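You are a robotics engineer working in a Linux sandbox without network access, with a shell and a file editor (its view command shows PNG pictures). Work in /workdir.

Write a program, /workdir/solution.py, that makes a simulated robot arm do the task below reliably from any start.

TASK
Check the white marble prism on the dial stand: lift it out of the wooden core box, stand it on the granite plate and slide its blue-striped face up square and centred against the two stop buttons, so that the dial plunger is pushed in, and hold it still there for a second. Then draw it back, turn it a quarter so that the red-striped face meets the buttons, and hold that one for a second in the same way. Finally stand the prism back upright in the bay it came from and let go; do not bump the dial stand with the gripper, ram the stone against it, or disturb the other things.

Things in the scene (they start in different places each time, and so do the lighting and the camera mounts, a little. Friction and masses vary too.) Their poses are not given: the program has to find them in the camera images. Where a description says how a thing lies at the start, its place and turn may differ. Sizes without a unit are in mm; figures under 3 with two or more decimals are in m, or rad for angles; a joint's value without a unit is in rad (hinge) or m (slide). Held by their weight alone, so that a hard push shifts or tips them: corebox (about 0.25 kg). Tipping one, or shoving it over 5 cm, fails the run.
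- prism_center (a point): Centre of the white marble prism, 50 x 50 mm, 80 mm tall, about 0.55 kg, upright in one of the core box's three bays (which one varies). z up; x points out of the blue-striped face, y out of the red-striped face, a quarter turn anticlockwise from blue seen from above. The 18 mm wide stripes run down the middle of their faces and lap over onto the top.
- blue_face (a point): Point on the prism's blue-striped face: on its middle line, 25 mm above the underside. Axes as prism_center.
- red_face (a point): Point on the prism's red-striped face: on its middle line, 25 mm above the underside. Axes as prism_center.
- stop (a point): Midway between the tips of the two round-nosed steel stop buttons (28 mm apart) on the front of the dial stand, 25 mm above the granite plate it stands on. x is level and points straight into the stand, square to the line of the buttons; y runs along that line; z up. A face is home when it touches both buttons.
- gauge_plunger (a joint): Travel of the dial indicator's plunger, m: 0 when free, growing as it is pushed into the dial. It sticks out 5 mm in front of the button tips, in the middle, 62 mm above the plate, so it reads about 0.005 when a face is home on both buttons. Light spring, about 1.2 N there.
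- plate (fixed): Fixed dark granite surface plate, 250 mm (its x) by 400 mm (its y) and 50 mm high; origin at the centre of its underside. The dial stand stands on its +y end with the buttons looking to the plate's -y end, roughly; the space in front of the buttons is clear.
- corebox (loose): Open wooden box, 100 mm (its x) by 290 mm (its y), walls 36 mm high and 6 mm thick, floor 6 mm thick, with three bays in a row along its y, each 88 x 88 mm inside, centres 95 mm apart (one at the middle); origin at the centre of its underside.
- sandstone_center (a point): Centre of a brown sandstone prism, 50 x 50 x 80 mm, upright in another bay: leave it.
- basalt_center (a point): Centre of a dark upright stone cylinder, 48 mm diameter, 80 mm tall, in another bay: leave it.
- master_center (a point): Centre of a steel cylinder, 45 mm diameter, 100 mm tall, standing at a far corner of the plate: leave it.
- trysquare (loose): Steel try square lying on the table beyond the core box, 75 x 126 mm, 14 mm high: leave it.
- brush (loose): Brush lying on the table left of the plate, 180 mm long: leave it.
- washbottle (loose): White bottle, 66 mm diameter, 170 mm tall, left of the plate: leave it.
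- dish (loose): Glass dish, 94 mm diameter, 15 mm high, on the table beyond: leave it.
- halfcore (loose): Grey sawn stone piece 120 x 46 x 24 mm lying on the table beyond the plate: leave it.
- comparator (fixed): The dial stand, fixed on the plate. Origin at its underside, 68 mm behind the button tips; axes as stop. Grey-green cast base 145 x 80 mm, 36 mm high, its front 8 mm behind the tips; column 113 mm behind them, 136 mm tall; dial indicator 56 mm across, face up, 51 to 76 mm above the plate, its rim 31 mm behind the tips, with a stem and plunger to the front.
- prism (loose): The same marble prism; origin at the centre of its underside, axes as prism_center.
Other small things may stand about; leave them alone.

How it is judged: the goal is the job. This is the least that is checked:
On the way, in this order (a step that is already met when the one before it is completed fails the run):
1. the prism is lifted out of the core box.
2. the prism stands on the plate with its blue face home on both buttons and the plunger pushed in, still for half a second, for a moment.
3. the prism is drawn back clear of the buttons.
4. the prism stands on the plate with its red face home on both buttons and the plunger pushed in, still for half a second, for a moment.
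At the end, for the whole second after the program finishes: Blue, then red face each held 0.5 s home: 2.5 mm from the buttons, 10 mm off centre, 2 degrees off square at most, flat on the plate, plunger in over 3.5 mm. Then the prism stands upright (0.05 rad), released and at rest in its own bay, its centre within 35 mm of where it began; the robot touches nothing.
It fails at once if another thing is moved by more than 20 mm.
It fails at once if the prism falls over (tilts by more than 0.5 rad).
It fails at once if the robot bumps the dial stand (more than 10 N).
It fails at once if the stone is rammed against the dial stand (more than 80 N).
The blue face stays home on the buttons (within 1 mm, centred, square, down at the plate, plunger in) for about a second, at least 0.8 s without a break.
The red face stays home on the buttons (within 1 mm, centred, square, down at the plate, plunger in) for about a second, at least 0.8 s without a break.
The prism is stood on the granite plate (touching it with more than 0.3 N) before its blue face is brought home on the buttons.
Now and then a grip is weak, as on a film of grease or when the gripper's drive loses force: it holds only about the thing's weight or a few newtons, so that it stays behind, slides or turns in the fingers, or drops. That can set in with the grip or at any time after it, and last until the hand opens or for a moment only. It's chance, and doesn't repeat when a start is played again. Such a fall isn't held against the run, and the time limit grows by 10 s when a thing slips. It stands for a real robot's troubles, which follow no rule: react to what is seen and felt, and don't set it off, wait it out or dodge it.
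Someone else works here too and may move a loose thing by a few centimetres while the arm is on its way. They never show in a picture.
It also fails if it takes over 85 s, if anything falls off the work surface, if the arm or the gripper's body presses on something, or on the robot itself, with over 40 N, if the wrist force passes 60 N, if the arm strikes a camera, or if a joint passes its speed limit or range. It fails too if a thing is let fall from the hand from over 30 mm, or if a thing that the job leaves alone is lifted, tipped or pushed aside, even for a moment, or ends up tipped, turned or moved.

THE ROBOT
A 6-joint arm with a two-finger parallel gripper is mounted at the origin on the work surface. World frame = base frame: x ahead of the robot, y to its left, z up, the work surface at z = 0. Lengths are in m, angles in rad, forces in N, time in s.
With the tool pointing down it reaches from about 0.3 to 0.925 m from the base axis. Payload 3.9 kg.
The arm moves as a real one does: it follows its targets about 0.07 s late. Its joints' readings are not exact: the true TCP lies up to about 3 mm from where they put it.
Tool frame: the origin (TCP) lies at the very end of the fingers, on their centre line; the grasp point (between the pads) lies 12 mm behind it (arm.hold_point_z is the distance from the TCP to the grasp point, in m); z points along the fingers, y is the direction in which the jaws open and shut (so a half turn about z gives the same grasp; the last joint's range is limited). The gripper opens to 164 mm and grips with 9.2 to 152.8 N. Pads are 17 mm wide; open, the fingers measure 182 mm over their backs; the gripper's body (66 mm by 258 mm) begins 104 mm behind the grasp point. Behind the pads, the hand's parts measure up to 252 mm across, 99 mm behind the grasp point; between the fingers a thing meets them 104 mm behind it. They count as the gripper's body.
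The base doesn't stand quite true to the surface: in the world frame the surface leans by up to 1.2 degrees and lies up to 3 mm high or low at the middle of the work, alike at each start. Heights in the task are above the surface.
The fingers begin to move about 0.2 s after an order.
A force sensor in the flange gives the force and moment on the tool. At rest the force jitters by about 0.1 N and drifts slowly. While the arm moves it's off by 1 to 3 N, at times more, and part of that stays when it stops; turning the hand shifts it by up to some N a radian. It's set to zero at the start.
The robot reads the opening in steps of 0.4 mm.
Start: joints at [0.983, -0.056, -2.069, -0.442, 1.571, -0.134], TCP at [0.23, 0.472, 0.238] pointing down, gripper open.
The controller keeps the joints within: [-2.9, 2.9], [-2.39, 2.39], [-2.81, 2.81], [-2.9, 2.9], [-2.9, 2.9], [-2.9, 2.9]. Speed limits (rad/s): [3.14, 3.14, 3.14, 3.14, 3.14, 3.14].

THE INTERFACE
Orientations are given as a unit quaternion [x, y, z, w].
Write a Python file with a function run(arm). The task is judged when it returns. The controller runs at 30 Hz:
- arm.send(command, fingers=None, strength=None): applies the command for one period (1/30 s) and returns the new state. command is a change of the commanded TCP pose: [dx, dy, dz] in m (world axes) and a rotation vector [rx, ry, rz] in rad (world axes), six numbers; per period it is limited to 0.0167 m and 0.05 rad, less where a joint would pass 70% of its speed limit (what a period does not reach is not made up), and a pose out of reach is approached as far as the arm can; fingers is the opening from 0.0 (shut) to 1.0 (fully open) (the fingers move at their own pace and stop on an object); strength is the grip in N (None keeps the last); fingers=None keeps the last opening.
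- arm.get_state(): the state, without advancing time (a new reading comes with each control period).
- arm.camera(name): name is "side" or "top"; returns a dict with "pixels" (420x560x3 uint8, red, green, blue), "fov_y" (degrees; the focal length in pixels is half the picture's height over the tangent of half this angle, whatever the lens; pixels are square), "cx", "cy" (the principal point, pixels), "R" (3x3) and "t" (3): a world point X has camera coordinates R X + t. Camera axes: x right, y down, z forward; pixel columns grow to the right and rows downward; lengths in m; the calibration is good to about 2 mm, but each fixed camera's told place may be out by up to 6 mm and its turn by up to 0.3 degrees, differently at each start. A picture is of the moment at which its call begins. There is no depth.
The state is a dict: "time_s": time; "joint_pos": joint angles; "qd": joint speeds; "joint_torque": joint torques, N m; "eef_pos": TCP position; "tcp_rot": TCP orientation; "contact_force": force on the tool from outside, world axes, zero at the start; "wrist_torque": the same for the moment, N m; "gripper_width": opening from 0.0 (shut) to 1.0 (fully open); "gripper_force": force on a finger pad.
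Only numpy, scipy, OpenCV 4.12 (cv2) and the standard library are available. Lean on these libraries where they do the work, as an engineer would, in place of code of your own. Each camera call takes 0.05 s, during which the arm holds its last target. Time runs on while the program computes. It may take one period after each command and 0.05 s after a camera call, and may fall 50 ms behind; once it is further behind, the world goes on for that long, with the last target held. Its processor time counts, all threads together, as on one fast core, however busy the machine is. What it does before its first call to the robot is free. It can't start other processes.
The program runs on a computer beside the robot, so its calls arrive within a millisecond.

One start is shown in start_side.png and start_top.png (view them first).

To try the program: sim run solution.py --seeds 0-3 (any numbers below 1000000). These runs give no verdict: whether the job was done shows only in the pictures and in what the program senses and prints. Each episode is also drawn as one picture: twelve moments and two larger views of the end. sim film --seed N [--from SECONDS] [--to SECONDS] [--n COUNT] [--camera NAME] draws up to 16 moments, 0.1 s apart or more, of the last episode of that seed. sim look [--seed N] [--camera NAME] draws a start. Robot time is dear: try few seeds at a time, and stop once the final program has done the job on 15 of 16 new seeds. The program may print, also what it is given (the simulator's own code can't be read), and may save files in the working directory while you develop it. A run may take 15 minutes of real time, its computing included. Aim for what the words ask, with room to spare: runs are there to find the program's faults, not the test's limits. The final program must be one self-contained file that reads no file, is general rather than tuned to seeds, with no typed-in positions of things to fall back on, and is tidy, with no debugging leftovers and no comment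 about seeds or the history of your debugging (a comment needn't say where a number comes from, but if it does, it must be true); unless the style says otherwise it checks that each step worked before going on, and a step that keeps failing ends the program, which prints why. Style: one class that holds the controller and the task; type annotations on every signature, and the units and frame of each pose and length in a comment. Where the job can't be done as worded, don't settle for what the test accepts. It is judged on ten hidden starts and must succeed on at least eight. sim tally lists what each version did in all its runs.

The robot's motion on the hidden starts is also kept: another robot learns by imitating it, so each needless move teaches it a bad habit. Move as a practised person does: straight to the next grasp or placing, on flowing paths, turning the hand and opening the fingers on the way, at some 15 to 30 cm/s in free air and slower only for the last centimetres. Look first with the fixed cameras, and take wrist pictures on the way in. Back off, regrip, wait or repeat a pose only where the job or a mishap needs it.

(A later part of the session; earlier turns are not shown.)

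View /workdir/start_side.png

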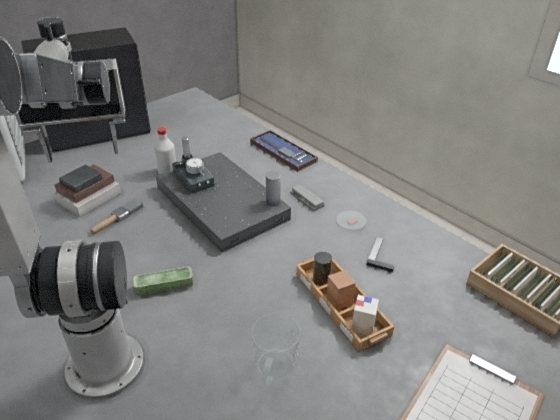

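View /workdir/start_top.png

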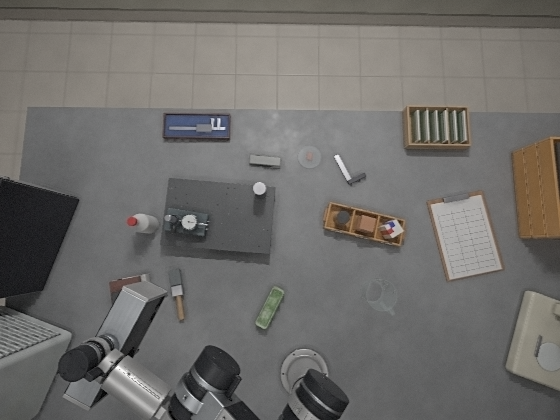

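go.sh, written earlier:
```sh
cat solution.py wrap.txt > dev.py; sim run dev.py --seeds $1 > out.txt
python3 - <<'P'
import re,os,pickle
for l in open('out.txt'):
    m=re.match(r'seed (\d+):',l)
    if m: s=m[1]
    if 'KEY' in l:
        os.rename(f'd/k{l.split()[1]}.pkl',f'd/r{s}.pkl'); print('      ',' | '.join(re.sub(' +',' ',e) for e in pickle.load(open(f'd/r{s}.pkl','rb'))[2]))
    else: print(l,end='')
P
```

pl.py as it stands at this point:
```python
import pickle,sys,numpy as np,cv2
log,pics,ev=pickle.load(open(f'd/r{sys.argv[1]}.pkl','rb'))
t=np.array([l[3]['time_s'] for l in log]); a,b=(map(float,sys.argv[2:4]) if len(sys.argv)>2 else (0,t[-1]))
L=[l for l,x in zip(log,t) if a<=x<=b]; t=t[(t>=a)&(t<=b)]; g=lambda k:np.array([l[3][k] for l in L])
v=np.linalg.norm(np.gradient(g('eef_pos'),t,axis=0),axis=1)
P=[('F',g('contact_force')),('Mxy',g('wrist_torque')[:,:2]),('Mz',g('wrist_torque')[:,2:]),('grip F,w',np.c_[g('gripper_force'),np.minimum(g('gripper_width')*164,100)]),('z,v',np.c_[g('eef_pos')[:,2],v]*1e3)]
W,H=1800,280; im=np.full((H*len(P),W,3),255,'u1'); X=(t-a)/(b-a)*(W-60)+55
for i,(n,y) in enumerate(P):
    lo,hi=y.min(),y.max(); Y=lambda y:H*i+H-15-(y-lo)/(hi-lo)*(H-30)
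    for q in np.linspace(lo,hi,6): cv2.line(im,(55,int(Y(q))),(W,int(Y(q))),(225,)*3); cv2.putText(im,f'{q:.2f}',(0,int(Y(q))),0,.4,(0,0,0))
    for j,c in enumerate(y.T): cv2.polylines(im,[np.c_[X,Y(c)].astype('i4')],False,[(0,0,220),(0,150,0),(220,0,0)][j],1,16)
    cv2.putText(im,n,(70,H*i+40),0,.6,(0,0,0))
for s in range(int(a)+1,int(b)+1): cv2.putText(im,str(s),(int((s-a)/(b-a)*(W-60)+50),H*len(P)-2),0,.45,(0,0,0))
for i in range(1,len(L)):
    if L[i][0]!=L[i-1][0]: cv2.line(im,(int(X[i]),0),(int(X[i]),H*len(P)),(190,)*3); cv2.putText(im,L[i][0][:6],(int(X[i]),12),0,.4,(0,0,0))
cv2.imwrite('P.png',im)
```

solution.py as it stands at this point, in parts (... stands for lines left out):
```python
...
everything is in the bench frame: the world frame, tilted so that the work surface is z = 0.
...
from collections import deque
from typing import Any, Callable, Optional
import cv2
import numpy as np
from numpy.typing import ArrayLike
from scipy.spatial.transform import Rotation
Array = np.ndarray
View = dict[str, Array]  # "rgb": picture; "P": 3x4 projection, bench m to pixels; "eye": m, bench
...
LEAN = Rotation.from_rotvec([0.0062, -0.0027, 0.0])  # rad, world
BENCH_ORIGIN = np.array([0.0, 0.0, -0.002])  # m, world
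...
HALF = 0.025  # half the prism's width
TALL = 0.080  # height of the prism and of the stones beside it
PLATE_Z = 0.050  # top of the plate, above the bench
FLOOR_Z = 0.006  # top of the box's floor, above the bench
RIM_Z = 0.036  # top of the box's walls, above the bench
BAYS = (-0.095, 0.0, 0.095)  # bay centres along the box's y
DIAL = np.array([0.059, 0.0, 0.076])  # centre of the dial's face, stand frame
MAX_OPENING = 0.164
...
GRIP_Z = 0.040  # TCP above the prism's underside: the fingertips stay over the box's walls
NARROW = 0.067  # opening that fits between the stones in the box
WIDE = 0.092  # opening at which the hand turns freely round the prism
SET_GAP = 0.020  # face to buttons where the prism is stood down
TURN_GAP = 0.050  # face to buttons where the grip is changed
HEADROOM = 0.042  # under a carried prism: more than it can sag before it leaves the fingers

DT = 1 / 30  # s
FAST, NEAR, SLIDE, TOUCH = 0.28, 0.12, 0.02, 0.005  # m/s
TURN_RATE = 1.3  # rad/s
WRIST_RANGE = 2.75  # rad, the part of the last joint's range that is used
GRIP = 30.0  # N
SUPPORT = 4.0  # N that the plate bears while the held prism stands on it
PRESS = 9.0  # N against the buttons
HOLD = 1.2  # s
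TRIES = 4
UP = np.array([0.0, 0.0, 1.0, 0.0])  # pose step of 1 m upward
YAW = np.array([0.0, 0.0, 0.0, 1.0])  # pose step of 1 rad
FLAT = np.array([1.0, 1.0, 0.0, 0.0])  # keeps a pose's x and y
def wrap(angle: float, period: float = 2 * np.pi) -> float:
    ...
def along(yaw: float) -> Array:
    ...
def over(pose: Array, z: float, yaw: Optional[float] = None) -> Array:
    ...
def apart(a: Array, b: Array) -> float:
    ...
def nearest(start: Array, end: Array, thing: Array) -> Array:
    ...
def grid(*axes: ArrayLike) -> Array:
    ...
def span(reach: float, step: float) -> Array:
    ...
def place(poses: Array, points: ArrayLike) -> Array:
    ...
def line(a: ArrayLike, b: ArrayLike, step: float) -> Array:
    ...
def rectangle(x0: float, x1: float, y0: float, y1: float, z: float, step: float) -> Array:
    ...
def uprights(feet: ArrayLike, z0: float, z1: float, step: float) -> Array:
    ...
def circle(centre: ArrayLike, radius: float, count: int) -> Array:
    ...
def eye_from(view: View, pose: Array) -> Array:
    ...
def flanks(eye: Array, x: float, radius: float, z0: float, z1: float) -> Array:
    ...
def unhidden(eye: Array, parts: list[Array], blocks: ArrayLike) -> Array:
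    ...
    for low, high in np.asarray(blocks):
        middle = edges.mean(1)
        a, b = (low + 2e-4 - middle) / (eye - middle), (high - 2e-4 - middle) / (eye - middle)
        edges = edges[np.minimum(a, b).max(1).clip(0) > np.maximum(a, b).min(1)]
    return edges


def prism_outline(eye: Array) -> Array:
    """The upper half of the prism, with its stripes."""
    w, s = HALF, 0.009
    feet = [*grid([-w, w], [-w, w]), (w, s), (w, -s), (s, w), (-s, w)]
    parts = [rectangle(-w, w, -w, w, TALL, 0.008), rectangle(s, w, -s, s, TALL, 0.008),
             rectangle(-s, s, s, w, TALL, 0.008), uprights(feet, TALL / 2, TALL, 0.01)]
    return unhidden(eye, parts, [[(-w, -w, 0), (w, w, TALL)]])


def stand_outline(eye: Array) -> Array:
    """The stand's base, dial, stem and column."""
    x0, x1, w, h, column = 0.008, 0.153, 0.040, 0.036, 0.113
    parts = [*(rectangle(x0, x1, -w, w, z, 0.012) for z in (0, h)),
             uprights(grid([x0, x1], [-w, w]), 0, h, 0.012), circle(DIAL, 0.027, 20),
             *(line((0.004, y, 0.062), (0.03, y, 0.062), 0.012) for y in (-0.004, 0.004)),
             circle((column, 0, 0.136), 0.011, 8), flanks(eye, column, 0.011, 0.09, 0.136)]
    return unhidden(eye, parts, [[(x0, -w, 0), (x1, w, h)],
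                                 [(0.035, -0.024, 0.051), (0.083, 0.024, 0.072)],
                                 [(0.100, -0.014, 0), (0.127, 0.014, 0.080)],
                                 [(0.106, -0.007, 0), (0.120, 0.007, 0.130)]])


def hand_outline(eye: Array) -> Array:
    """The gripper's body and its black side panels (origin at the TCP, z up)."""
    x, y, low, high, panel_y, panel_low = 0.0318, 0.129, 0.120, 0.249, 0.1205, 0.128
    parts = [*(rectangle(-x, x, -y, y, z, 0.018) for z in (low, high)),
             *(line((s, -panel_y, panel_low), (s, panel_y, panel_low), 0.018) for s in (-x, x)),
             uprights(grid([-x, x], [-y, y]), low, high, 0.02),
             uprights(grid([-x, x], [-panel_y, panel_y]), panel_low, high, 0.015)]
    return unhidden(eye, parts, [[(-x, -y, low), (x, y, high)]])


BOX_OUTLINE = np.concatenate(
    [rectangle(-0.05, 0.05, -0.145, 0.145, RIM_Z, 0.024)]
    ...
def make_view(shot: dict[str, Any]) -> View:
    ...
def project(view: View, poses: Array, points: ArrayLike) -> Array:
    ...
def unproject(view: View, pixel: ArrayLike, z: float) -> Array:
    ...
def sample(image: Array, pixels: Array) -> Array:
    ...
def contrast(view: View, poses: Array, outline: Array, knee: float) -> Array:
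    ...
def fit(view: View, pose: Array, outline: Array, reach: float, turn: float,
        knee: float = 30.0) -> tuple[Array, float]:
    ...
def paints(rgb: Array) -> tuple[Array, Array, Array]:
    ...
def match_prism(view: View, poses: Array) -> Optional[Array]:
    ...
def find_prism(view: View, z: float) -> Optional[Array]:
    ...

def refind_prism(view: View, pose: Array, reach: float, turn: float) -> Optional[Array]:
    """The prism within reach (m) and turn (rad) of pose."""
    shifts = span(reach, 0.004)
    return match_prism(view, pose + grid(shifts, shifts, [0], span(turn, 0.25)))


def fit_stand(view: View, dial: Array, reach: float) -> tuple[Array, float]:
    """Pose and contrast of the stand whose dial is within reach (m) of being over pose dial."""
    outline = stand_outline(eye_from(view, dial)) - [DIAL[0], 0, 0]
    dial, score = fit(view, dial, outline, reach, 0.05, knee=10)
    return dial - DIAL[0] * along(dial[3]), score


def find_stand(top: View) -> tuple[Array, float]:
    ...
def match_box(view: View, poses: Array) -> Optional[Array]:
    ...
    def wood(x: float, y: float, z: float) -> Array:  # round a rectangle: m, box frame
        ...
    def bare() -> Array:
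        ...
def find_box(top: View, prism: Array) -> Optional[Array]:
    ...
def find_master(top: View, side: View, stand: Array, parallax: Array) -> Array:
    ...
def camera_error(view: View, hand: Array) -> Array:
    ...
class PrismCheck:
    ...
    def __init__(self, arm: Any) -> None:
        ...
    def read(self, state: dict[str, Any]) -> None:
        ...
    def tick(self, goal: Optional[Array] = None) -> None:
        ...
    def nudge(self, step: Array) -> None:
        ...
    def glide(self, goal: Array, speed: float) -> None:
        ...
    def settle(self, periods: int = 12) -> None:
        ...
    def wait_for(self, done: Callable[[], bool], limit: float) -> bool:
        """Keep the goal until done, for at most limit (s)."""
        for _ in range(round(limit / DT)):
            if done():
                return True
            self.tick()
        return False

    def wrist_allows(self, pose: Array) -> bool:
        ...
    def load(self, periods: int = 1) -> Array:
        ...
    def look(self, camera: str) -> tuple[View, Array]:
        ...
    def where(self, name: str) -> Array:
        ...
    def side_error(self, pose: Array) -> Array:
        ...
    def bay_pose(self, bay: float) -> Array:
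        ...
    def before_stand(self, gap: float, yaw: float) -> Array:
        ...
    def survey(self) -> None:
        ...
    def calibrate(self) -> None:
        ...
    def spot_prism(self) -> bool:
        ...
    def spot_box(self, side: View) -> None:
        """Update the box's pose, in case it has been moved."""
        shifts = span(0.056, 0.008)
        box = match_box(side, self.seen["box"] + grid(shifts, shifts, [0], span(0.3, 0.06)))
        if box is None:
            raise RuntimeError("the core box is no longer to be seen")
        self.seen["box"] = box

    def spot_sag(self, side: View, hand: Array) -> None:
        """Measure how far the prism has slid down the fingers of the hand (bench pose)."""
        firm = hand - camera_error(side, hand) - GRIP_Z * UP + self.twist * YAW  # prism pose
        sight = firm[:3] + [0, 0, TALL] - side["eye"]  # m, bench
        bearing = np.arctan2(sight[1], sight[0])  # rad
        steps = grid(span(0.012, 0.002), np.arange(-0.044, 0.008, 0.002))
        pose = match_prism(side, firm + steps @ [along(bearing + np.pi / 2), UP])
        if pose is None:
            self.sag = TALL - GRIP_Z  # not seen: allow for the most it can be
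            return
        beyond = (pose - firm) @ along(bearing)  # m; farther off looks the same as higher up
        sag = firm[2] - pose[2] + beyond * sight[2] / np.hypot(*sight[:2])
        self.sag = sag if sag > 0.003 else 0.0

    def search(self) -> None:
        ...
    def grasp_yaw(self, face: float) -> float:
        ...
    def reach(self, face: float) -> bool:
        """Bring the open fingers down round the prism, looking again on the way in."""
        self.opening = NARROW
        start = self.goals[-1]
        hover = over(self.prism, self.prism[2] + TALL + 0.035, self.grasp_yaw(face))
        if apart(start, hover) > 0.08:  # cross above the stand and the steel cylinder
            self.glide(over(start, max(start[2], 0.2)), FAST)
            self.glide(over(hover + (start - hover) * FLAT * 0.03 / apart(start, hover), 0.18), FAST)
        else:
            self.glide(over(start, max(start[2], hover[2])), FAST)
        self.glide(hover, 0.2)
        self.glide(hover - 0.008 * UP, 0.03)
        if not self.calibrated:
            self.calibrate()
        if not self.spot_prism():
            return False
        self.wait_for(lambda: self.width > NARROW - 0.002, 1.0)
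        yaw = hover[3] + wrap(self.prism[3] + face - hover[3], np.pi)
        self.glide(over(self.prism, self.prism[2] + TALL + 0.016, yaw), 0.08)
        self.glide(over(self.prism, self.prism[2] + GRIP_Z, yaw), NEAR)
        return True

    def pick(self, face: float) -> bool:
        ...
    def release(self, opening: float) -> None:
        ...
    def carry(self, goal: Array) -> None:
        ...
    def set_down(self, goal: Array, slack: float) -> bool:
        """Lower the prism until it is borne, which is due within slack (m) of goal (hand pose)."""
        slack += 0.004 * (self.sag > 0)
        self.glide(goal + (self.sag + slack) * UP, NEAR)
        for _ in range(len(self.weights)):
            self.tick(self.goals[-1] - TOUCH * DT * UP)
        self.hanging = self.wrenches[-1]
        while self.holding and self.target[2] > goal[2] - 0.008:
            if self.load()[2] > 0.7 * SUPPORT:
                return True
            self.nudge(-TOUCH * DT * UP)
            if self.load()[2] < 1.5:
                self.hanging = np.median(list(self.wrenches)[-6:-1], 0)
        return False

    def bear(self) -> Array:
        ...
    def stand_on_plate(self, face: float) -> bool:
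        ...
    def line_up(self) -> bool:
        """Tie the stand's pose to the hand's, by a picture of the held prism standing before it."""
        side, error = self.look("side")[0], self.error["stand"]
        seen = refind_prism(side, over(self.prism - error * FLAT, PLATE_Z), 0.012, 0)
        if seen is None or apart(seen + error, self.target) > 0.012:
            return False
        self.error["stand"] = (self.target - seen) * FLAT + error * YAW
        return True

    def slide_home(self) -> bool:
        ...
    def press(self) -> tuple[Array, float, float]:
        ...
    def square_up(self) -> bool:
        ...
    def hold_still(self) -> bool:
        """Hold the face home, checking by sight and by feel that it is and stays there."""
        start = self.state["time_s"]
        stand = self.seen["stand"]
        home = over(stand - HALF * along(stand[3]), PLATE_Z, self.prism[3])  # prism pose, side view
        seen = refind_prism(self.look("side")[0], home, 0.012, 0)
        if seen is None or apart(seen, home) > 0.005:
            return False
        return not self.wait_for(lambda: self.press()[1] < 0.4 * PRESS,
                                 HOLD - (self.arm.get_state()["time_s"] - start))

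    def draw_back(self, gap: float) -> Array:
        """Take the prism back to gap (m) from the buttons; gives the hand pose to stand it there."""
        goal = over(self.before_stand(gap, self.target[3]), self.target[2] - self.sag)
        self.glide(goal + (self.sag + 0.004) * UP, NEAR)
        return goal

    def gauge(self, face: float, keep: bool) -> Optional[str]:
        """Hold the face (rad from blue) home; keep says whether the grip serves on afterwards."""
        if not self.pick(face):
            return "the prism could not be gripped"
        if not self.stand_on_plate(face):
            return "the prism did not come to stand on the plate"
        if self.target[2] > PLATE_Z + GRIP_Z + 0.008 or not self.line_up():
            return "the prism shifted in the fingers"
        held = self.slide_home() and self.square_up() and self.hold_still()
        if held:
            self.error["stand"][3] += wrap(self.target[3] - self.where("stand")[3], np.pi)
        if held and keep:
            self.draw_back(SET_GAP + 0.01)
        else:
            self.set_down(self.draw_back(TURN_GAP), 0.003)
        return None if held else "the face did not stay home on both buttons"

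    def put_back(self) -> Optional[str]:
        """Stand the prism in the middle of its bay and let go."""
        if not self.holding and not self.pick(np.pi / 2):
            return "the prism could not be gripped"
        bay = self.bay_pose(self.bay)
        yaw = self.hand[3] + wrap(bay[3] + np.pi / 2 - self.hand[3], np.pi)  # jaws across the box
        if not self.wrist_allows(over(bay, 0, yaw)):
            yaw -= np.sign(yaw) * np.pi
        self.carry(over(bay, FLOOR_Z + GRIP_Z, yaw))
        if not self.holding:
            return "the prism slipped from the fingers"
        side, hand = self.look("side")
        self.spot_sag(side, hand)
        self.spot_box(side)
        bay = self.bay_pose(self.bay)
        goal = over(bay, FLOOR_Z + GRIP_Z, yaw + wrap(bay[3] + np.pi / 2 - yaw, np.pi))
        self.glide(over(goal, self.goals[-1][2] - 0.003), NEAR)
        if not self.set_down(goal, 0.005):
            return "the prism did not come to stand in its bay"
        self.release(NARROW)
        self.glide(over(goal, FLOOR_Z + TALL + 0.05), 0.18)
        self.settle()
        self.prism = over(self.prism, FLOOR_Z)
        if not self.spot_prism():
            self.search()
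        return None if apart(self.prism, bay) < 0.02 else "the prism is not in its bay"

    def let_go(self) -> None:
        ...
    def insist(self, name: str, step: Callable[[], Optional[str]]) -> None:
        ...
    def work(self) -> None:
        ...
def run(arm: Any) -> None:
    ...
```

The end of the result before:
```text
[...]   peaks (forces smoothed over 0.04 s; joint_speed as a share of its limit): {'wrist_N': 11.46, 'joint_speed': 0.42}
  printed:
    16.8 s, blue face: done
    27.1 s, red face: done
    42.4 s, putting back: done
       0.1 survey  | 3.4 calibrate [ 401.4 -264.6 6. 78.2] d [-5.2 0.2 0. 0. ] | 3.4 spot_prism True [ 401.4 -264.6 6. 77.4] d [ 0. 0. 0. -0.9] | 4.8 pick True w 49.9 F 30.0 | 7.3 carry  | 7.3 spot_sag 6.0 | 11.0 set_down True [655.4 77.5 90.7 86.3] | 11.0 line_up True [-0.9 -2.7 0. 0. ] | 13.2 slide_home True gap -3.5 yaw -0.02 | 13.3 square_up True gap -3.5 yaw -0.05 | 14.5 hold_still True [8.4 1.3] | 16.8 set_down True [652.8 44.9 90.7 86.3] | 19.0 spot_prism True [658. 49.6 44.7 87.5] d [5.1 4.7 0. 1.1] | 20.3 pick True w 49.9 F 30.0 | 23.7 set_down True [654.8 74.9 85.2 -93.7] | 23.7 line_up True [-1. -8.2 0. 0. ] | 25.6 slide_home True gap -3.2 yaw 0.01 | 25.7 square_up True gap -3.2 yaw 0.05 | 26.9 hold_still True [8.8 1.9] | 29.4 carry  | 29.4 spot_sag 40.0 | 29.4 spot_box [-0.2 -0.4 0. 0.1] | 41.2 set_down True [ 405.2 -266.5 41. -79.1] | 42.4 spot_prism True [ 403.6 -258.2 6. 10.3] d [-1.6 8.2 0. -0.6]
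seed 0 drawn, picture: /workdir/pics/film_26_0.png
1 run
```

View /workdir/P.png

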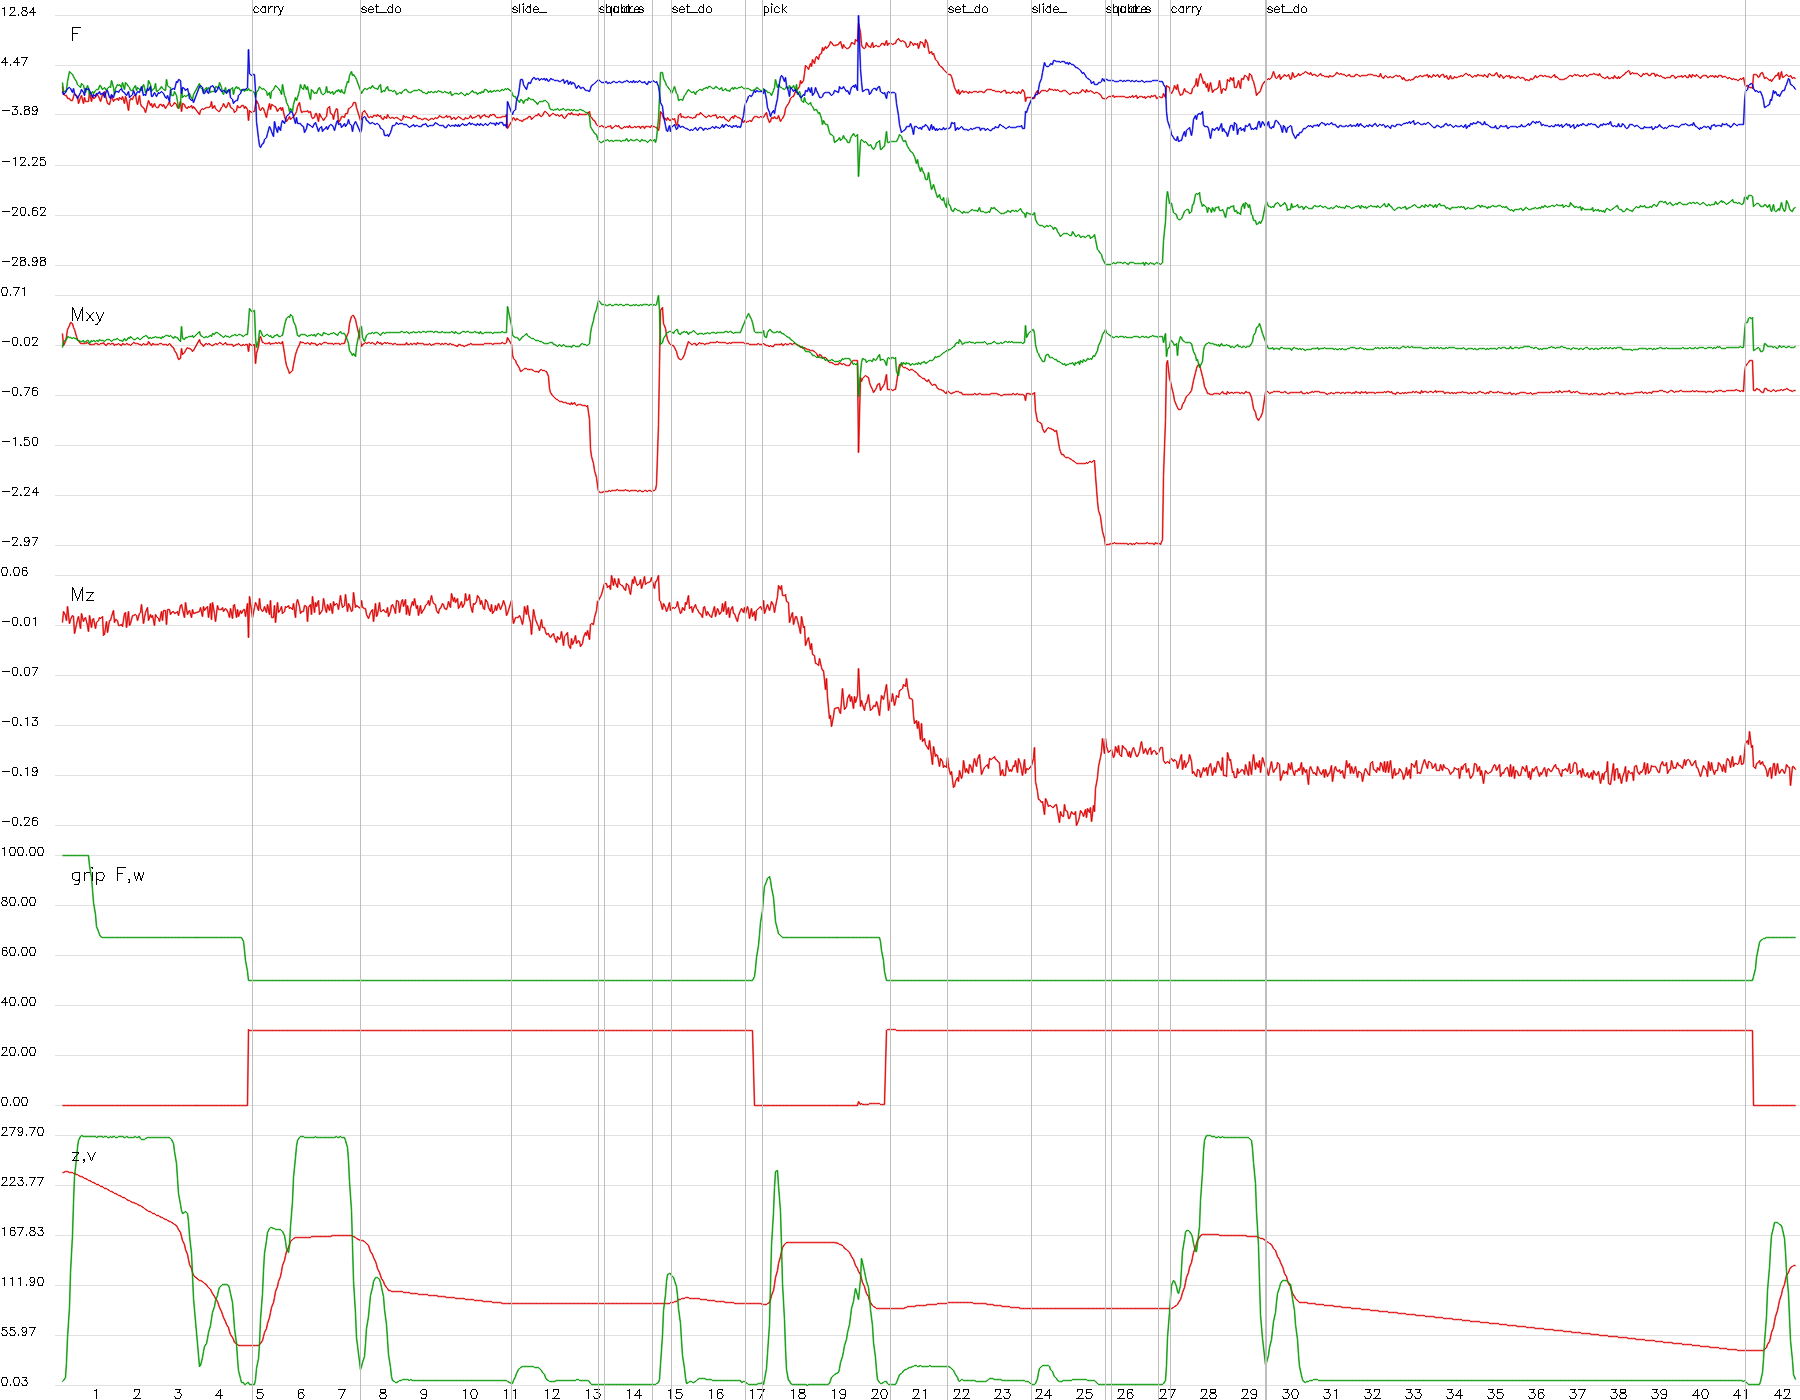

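```bash
cd /workdir; cat > pv.py <<'E'
from solution import *
import pickle,sys
np.set_printoptions(precision=1,suppress=True,linewidth=200)
log,pics,ev=pickle.load(open(f'd/r{sys.argv[1]}.pkl','rb')); IM=[]
for n,tag,s,c in pics[2:]:
    class A: get_state=lambda _:s
    h=PrismCheck(A()).hand; v=make_view(c); e=camera_error(v,h); print(n,tag,round(s['time_s'],1),h*[1e3,1e3,1e3,57.3],e*1e3)
    px=project(v,h-e,hand_outline(eye_from(v,h)))[0]; o=project(v,h,[0,0,.09])[0,0].astype(int)-75;k=4
    im=cv2.resize(cv2.getRectSubPix(c['pixels'],(150,150),tuple(o+74.5))[...,::-1],None,fx=k,fy=k,interpolation=cv2.INTER_CUBIC)
    px=np.r_[px,project(v,h-e,rectangle(-.025,.025,-.025,.025,.04,.05))[0]]
    for a in (((px-o+.5)*k-.5)).astype(int): cv2.circle(im,a,1,(0,255,0),-1)
    cv2.putText(im,f"{tag} {s['time_s']:.1f}",(5,20),0,.6,(0,255,255)); IM.append(im)
IM+=[IM[0]*0]*(-len(IM)%3)
cv2.imwrite('Z.png',np.vstack([np.hstack(IM[i:i+3]) for i in range(0,len(IM),3)]))
E
python3 pv.py 0
```

View /workdir/Z.png

```text
top calibrate 3.4 [ 406.  -262.3  124.8   78.2] [-5.2  0.2  0.   0. ]
side spot_prism 3.4 [ 406.2 -263.5  121.2   78.2] [ 0.5 -0.6  0.   0. ]
side  7.3 [653.   76.5 164.   86.3] [ 1.8 -0.6  0.   0. ]
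side line_up 11.0 [655.4  77.5  90.7  86.3] [ 2.6 -0.9  0.   0. ]
side hold_still 13.3 [655.8  97.2  90.8  86.3] [ 1.5 -1.6  0.   0. ]
side spot_prism 19.0 [653.2  45.5 159.1  -2.6] [ 1.4 -2.4  0.   0. ]
side line_up 23.7 [654.8  74.9  85.2 -93.7] [ 2.5 -1.3  0.   0. ]
side hold_still 25.7 [654.6  88.7  85.2 -93.7] [ 2.1 -1.6  0.   0. ]
side  29.4 [ 406.2 -265.   166.   -79.4] [-0.5 -1.3  0.   0. ]
side spot_prism 42.4 [ 405.2 -265.7  135.9  -79.1] [-0.9 -1.4  0.   0. ]
```

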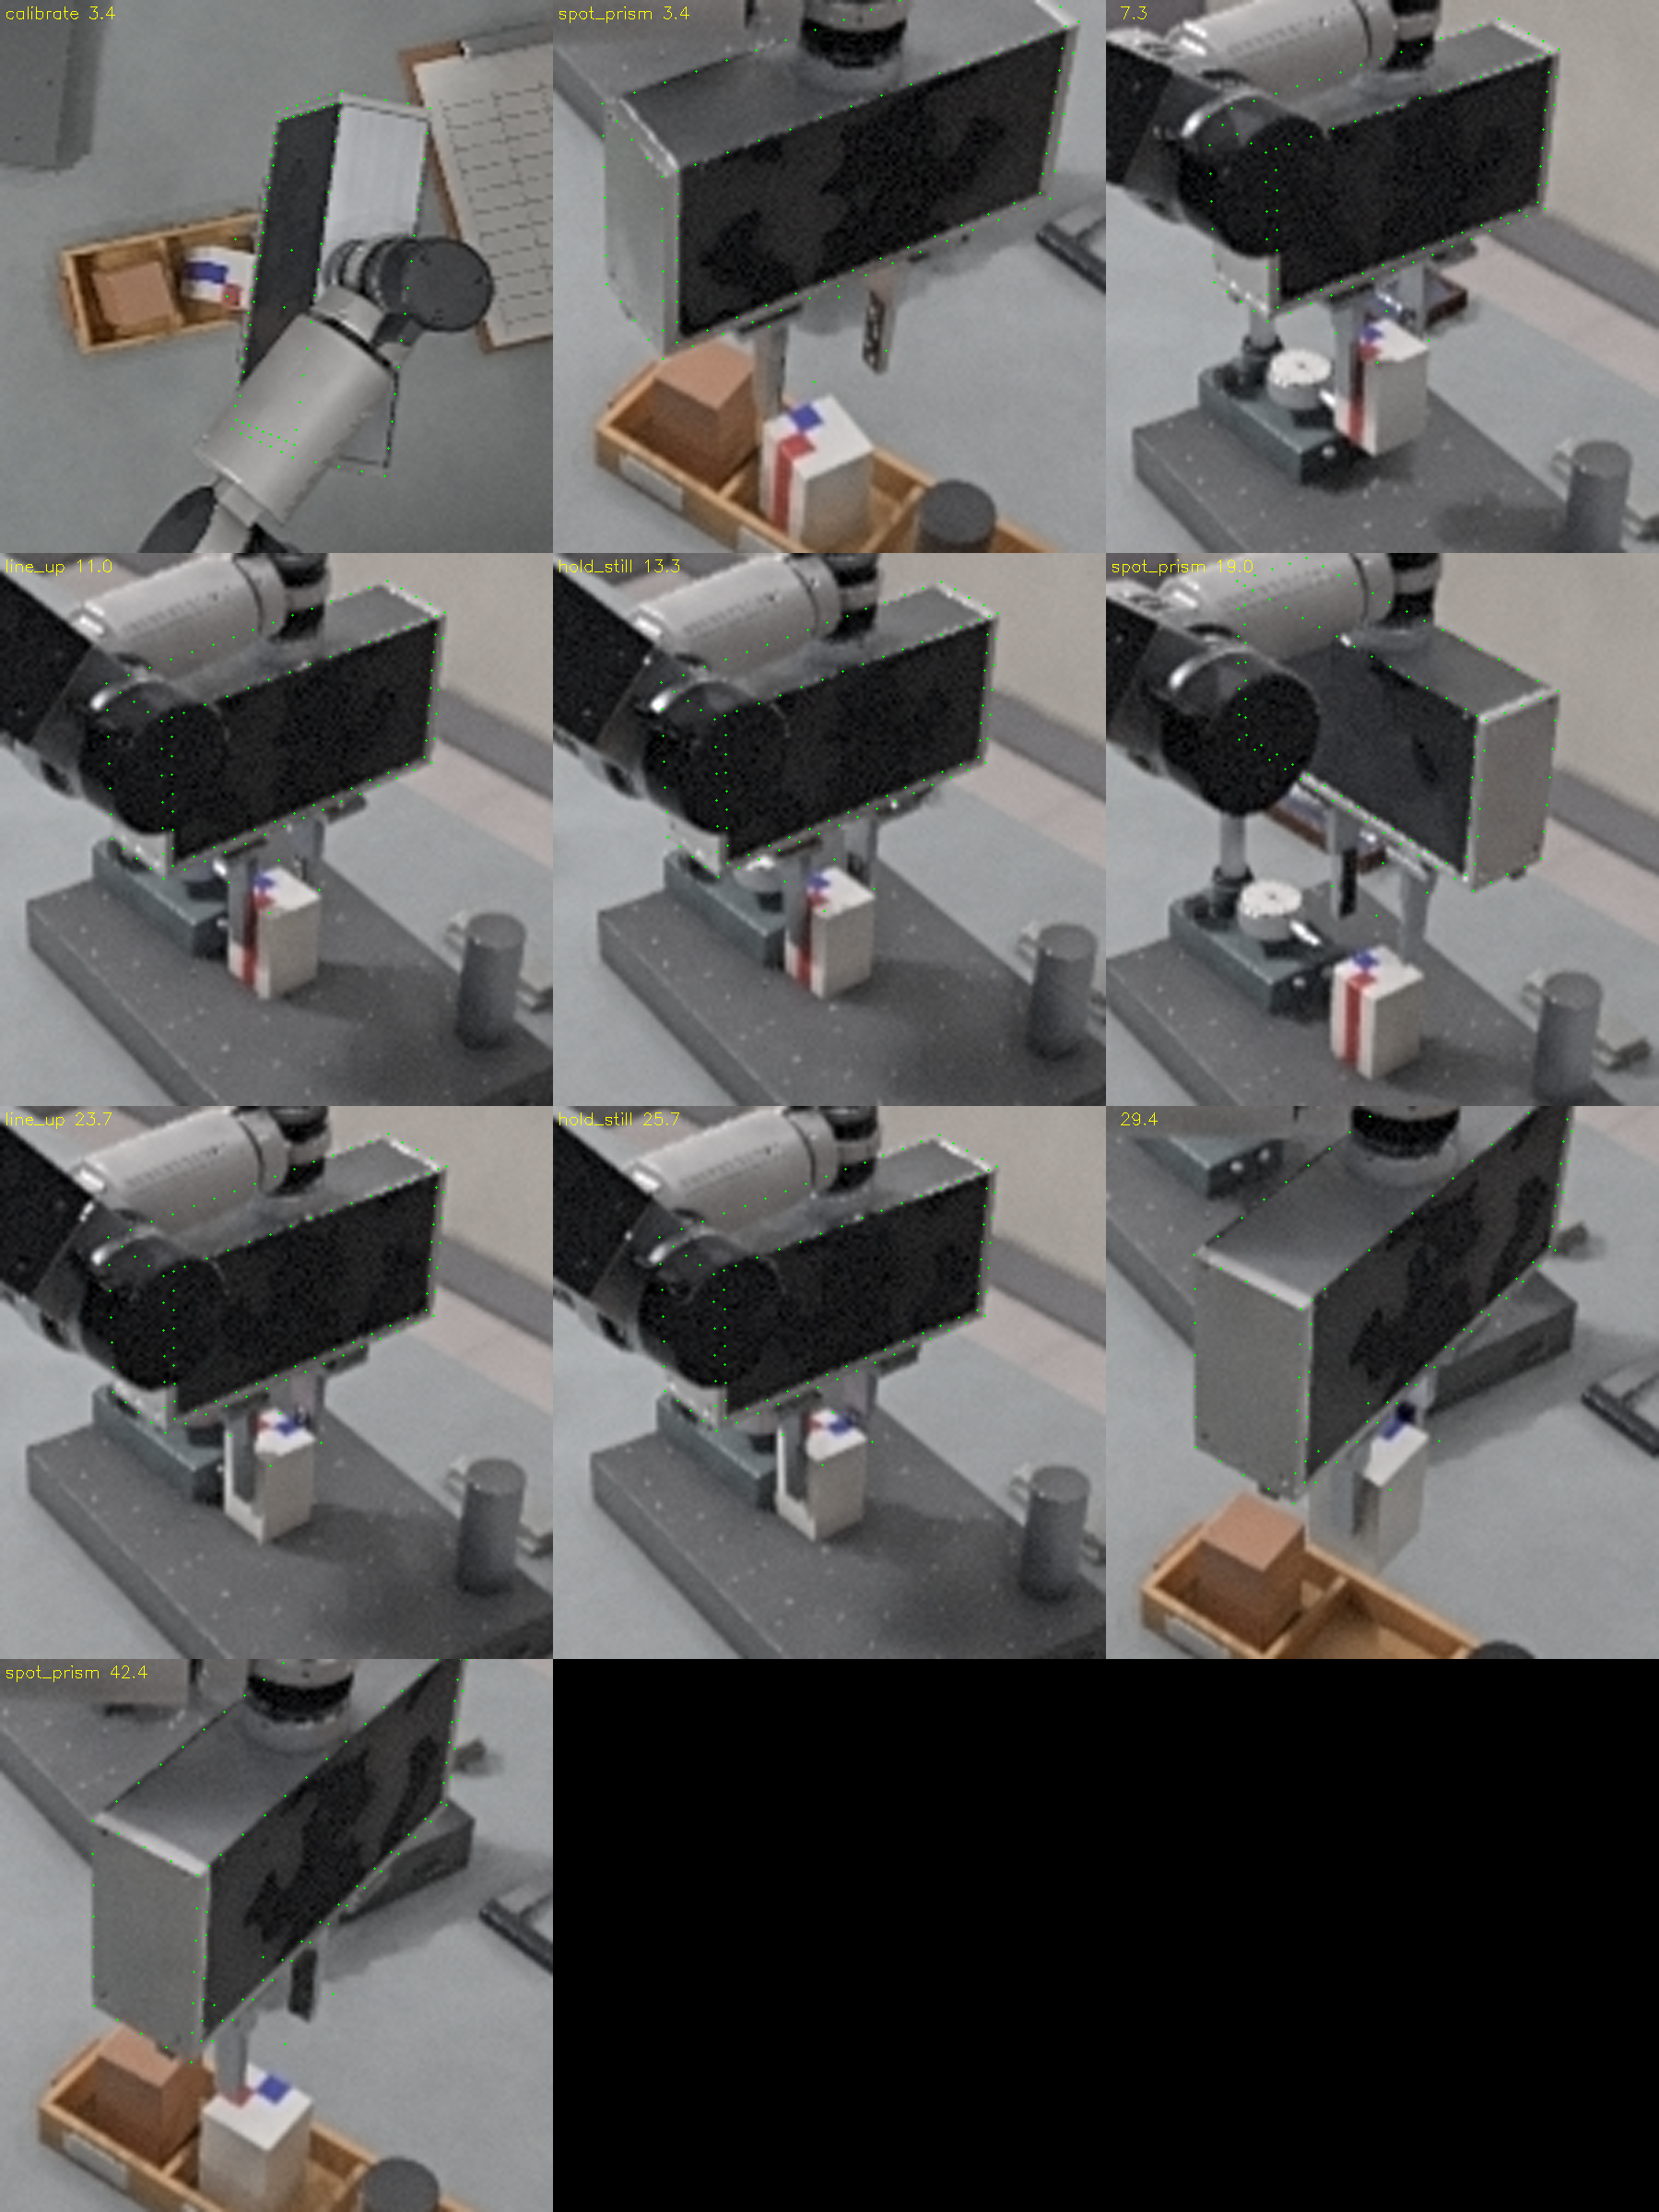

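```bash
cd /workdir; cat > ed.py <<'E'
def edit(*pairs):
    s=open('solution.py').read()
    for a,b in pairs:
        assert s.count(a)==1,(s.count(a),a)
        s=s.replace(a,b)
    open('solution.py','w').write(s)
def between(a,b):
    s=open('solution.py').read(); i=s.index(a); return s[i:s.index(b,i)]
E
python3 - <<'E'
from ed import *
edit((between('def prism_outline','def stand_outline'),'''def prism_outline(eye: Array, twist: Optional[float] = None) -> Array:
    """The prism with its stripes: the upper half, or all that shows if held at twist (rad)."""
    w, s = HALF, 0.009
    feet = [*grid([-w, w], [-w, w]), (w, s), (w, -s), (s, w), (-s, w)]
    parts = [rectangle(-w, w, -w, w, TALL, 0.008), rectangle(s, w, -s, s, TALL, 0.008),
             rectangle(-s, s, s, w, TALL, 0.008), uprights(feet, TALL / 2, TALL, 0.01)]
    blocks = [[(-w, -w, 0), (w, w, TALL)]]
    if twist is not None:
        parts += [uprights(feet, 0, TALL / 2, 0.01), rectangle(-w, w, -w, w, 0, 0.008)]
        for block in ([(-0.012, 0.024, 0), (0.012, 0.037, 0.12)],  # the fingers and the body
                      [(-0.012, -0.037, 0), (0.012, -0.024, 0.12)],
                      [(-0.034, -0.13, 0.116), (0.034, 0.13, 0.25)]):
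            blocks.append(np.sort(place(GRIP_Z * UP - twist * YAW, block)[0], axis=0))
    return unhidden(eye, parts, blocks)


'''),
("0.120, 0.249, 0.1205, 0.128","0.125, 0.254, 0.1205, 0.133"),
("def fit_stand(",'''def fit_held(view: View, poses: Array, twist: float) -> Optional[Array]:
    """Pose of the prism held at twist (rad), refined from the best of the poses; None if unseen."""
    outline = prism_outline(eye_from(view, poses.mean(0)), twist)
    pose, score = fit(view, poses[contrast(view, poses, outline, 20).argmax()], outline, 0, 0, 20)
    return pose if score > 0.5 else None


def fit_stand('''),
("match_prism(side, firm + steps @ [along(bearing + np.pi / 2), UP])","fit_held(side, firm + steps @ [along(bearing + np.pi / 2), UP], self.twist)"),
("    def spot_sag(",'''    def spot_held(self) -> Optional[Array]:
        """Pose of the held prism standing on the plate, as the side camera has it."""
        shifts = span(0.016, 0.002)
        poses = over(self.prism - self.error["stand"] * FLAT, PLATE_Z) + grid(shifts, shifts, [0], [0])
        return fit_held(self.look("side")[0], poses, self.twist)

    def spot_sag('''),
('''        side, error = self.look("side")[0], self.error["stand"]
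        seen = refind_prism(side, over(self.prism - error * FLAT, PLATE_Z), 0.012, 0)
''','''        seen, error = self.spot_held(), self.error["stand"]
'''),
(between('        stand = self.seen["stand"]\n        home','            return False\n        return not'),'''        stand, seen = self.seen["stand"], self.spot_held()
        if seen is None or apart(seen, stand - HALF * along(stand[3])) > 0.006:
'''),
("TALL + 0.035, self","TALL + 0.065, self"),("TALL + 0.05), 0.18)","TALL + 0.07), 0.18)"),("TALL + 0.016, yaw), 0.08)","TALL + 0.016, yaw), NEAR)"),
("self.glide(hover - 0.008 * UP, 0.03)","self.glide(hover - 0.01 * UP, 0.04)"),
('''0.7 * SUPPORT:
''','''0.7 * SUPPORT:
                self.sag = self.hand[2] - goal[2]
'''),
("        slack += 0.004 * (self.sag > 0)\n","        slack += 0.003 * (self.sag > 0.003)\n"),
('''        goal = over(self.before_stand(gap, self.target[3]), self.target[2] - self.sag)
''','''        goal = self.before_stand(gap, self.target[3])
'''),
("0.02, 0.005  # m/s","0.025, 0.008  # m/s"),("4e-6 *","7e-6 *"),
("self.target[2] > PLATE_Z + GRIP_Z + 0.008","self.sag > 0.008"))
E
cat > hv.py <<'E'
from solution import *
import solution as S
import pickle,sys,re
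np.set_printoptions(precision=1,suppress=True,linewidth=200)
of=S.fit; sc=[]
def f(*a,**k):
    r=of(*a,**k); sc.append(round(r[1],2)); return r
S.fit=f
for seed in sys.argv[1:]:
    log,pics,ev=pickle.load(open(f'd/r{seed}.pkl','rb')); G=[0]
    class A:
        get_state=lambda _:pics[G[0]][2]
        def camera(_,n): G[0]+=1; return pics[G[0]-1][3]
    p=PrismCheck(A()); p.survey(); p.calibrate(); face=0
    print(seed,'side err via top',p.error['box'][:2]*1e3,'via hand',camera_error(*p.look('side'))[:2]*1e3,'stand',p.error['stand'][:2]*1e3)
    for i,(n,tag,s,c) in enumerate(pics):
        G[0]=i; p.read(s); st=p.seen['stand']
        if tag not in('','line_up','hold_still'): continue
        if apart(p.hand,st)<.1: p.twist=round((st[3]-face-p.hand[3])/(np.pi/2))*np.pi/2
        p.prism=p.hand-GRIP_Z*UP+p.twist*YAW
        if tag=='':
            v,h=p.look('side'); p.spot_sag(v,h); e=camera_error(v,h); q=fit_held(v,p.prism-e+grid(span(.01,.002),span(.01,.002),[0],[0]),p.twist); print('  sag',round(p.sag*1e3,1),(q+e-p.prism)[:2]*1e3,sc[-1])
        else:
            q=p.spot_held(); print('  ',tag,'err',(p.hand-q)[:2]*1e3,'rel',np.array([(q-st)@along(st[3])+HALF,(q-st)@along(st[3]+np.pi/2)])*1e3,sc[-1])
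            if tag=='hold_still': face=np.pi/2
E
python3 hv.py 0; bash go.sh 1-3;python3 hv.py 1 2 3
```

```text
0 side err via top [4.1 2.5] via hand [3.9 3. ] stand [8.6 5.4]
  sag 0.0 [ 0.5 -0.3] 1.06
   line_up err [7.  4.6] rel [-16.8  -1.4] 1.02
   hold_still err [6.9 4.9] rel [ 2.6 -0.6] 1.09
   line_up err [ 6.2 -4.1] rel [-10.7  -1.1] 1.08
   hold_still err [ 6.2 -4. ] rel [ 2.9 -0. ] 1.07
  sag 0.0 [ 2.  10.2] 0.83
seed 1: ran (26.61 s, 0.06 s of it while the program computed)
  peaks (forces smoothed over 0.04 s; joint_speed as a share of its limit): {'wrist_N': 10.04, 'joint_speed': 0.42}
  printed:
    12.5 s, blue face: done
    20.1 s, red face: done
    25.3 s, putting back: done
       0.1 survey  | 3.1 calibrate [ 594.3 -129.1 6. 148.4] d [ 3.8 -10.6 0. 0. ] | 3.1 spot_prism True [ 594.4 -129. 6. 148.4] d [0.1 0.1 0. 0. ] | 4.7 pick True w 49.9 F 30.0 | 7.1 carry  | 7.1 spot_sag 0.0 | 8.3 set_down True [606. 285.6 90.6 -84.7] | 8.3 line_up True [ 0.8 -1.2 0. 0. ] | 10.0 slide_home True gap -3.4 yaw -0.01 | 10.1 square_up True gap -3.4 yaw -0.09 | 11.3 hold_still True [9.3 2. ] | 12.5 set_down True [609.6 254.5 90.6 -84.7] | 14.7 pick True w 49.9 F 30.0 | 16.9 set_down True [607. 284.7 89.9 -84.7] | 16.9 line_up True [-0.2 -0.2 0. 0. ] | 18.6 slide_home True gap -2.8 yaw -0.00 | 18.7 square_up True gap -2.8 yaw -0.02 | 19.8 hold_still True [8.5 2.5] | 22.2 carry  | 22.2 spot_sag 0.0 | 22.2 spot_box [-0.1 0. 0. 0. ] | 23.9 set_down True [ 590.9 -124.1 45.8 -102. ] | 25.3 spot_prism True [ 591.4 -122.6 6. -11.4] d [0.5 1.5 0. 0.6]
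seed 2: ran (28.43 s, 0.05 s of it while the program computed)
  peaks (forces smoothed over 0.04 s; joint_speed as a share of its limit): {'wrist_N': 14.83, 'joint_speed': 0.42}
  printed:
    13.7 s, blue face: done
    21.4 s, red face: done
    27.1 s, putting back: done
       0.1 survey  | 3.8 calibrate [ 493.8 -376.1 6. 80.8] d [-8. 0.7 0. 0. ] | 3.8 spot_prism True [ 494. -375.9 6. 79.9] d [ 0.2 0.2 0. -0.9] | 5.3 pick True w 49.9 F 30.0 | 8.1 carry  | 8.1 spot_sag 0.0 | 9.5 set_down True [480.4 114. 90.9 72.7] | 9.5 line_up True [ 0.5 -2.1 0. 0. ] | 11.0 slide_home True gap -2.0 yaw -0.01 | 11.3 square_up True gap -2.0 yaw 0.36 | 12.5 hold_still True [8.6 3.5] | 13.7 set_down True [472.5 83. 90.9 73.1] | 16.0 pick True w 49.9 F 30.0 | 18.1 set_down True [ 481.7 112. 90.3 -106.9] | 18.1 line_up True [-0.9 -3. 0. 0. ] | 19.6 slide_home True gap -2.4 yaw 0.00 | 19.9 square_up True gap -2.2 yaw -0.42 | 21.1 hold_still True [10.2 1. ] | 23.8 carry  | 23.8 spot_sag 0.0 | 23.8 spot_box [-0.2 0. 0. -0.2] | 25.8 set_down True [ 490.9 -374.6 45.9 -88.4] | 27.1 spot_prism True [ 491.7 -371.8 6. 2.5] d [0.9 2.7 0. 0.9]
seed 3: ran (28.82 s)
  peaks (forces smoothed over 0.04 s; joint_speed as a share of its limit): {'wrist_N': 9.93, 'joint_speed': 0.42}
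  printed:
    14.0 s, blue face: done
    22.1 s, red face: done
    27.5 s, putting back: done
       0.1 survey  | 3.1 calibrate [ 480. -194. 6. 111.4] d [-1.6 1.5 0. 0. ] | 3.1 spot_prism True [ 479.8 -193.8 6. 112.9] d [-0.1 0.1 0. 1.4] | 4.6 pick True w 49.9 F 29.9 | 7.0 carry  | 7.0 spot_sag 0.0 | 8.5 set_down True [532.8 179.1 90.7 82.5] | 8.5 line_up True [-2.3 -5. 0. 0. ] | 10.1 slide_home True gap -4.7 yaw 0.02 | 11.6 square_up True gap -5.3 yaw 1.65 | 12.8 hold_still True [8.7 2.4] | 14.0 set_down True [529. 144. 90.7 84.1] | 16.2 pick True w 49.9 F 29.9 | 18.4 set_down True [532.1 174. 89.9 -95.9] | 18.4 line_up True [0.4 1.8 0. 0. ] | 20.4 slide_home True gap -4.8 yaw 0.01 | 20.6 square_up True gap -4.9 yaw -0.22 | 21.8 hold_still True [ 8.2 -0.2] | 24.2 carry  | 24.2 spot_sag 0.0 | 24.2 spot_box [-0.4 -3.5 0. -0.2] | 26.1 set_down True [ 477.1 -194.7 45.8 -90.8] | 27.5 spot_prism True [ 478.3 -196.7 6. -1.3] d [ 1.1 -2. 0. -0.6]
seed 1 drawn, picture: /workdir/pics/film_29_1.png
seed 2 drawn, picture: /workdir/pics/film_29_2.png
seed 3 drawn, picture: /workdir/pics/film_29_3.png
3 run
1 side err via top [4.  6.5] via hand [5.  5.5] stand [3.4 8. ]
  sag 0.0 [-0.9  1.5] 1.04
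   line_up err [4.5 7. ] rel [-18.7   0.6] 1.1
   hold_still err [4.5 7.4] rel [1.8 0.3] 1.06
   line_up err [4.5 7.1] rel [-19.8  -0.4] 1.05
   hold_still err [4.9 7.5] rel [1.5 1.1] 1.03
  sag 0.0 [-0.1  1.5] 1.05
2 side err via top [-8.6 -6. ] via hand [-8.4 -7.4] stand [-6.4 -6.4]
  sag 0.0 [-1.4 -1.9] 1.02
   line_up err [-5.6 -8.1] rel [-18.1   0.8] 0.96
   hold_still err [-5.6 -9. ] rel [1.8 0.3] 0.91
   line_up err [ -5.9 -11.3] rel [-16.6  -0.4] 1.0
   hold_still err [ -6.6 -12. ] rel [1.7 0.1] 0.96
  sag 0.0 [0.5 1.9] 0.77
3 side err via top [0.6 0.1] via hand [1.6 2.5] stand [3.6 7.3]
  sag 0.0 [0.5 3.3] 0.89
   line_up err [1.7 2.7] rel [-14.7  -1.8] 0.82
   hold_still err [1.9 1.7] rel [4.5 0. ] 0.85
   line_up err [2.2 4.4] rel [-21.7  -1.5] 0.77
   hold_still err [2.7 4.3] rel [3.6 0.1] 0.84
  sag 0.0 [0.1 0.5] 0.93
```

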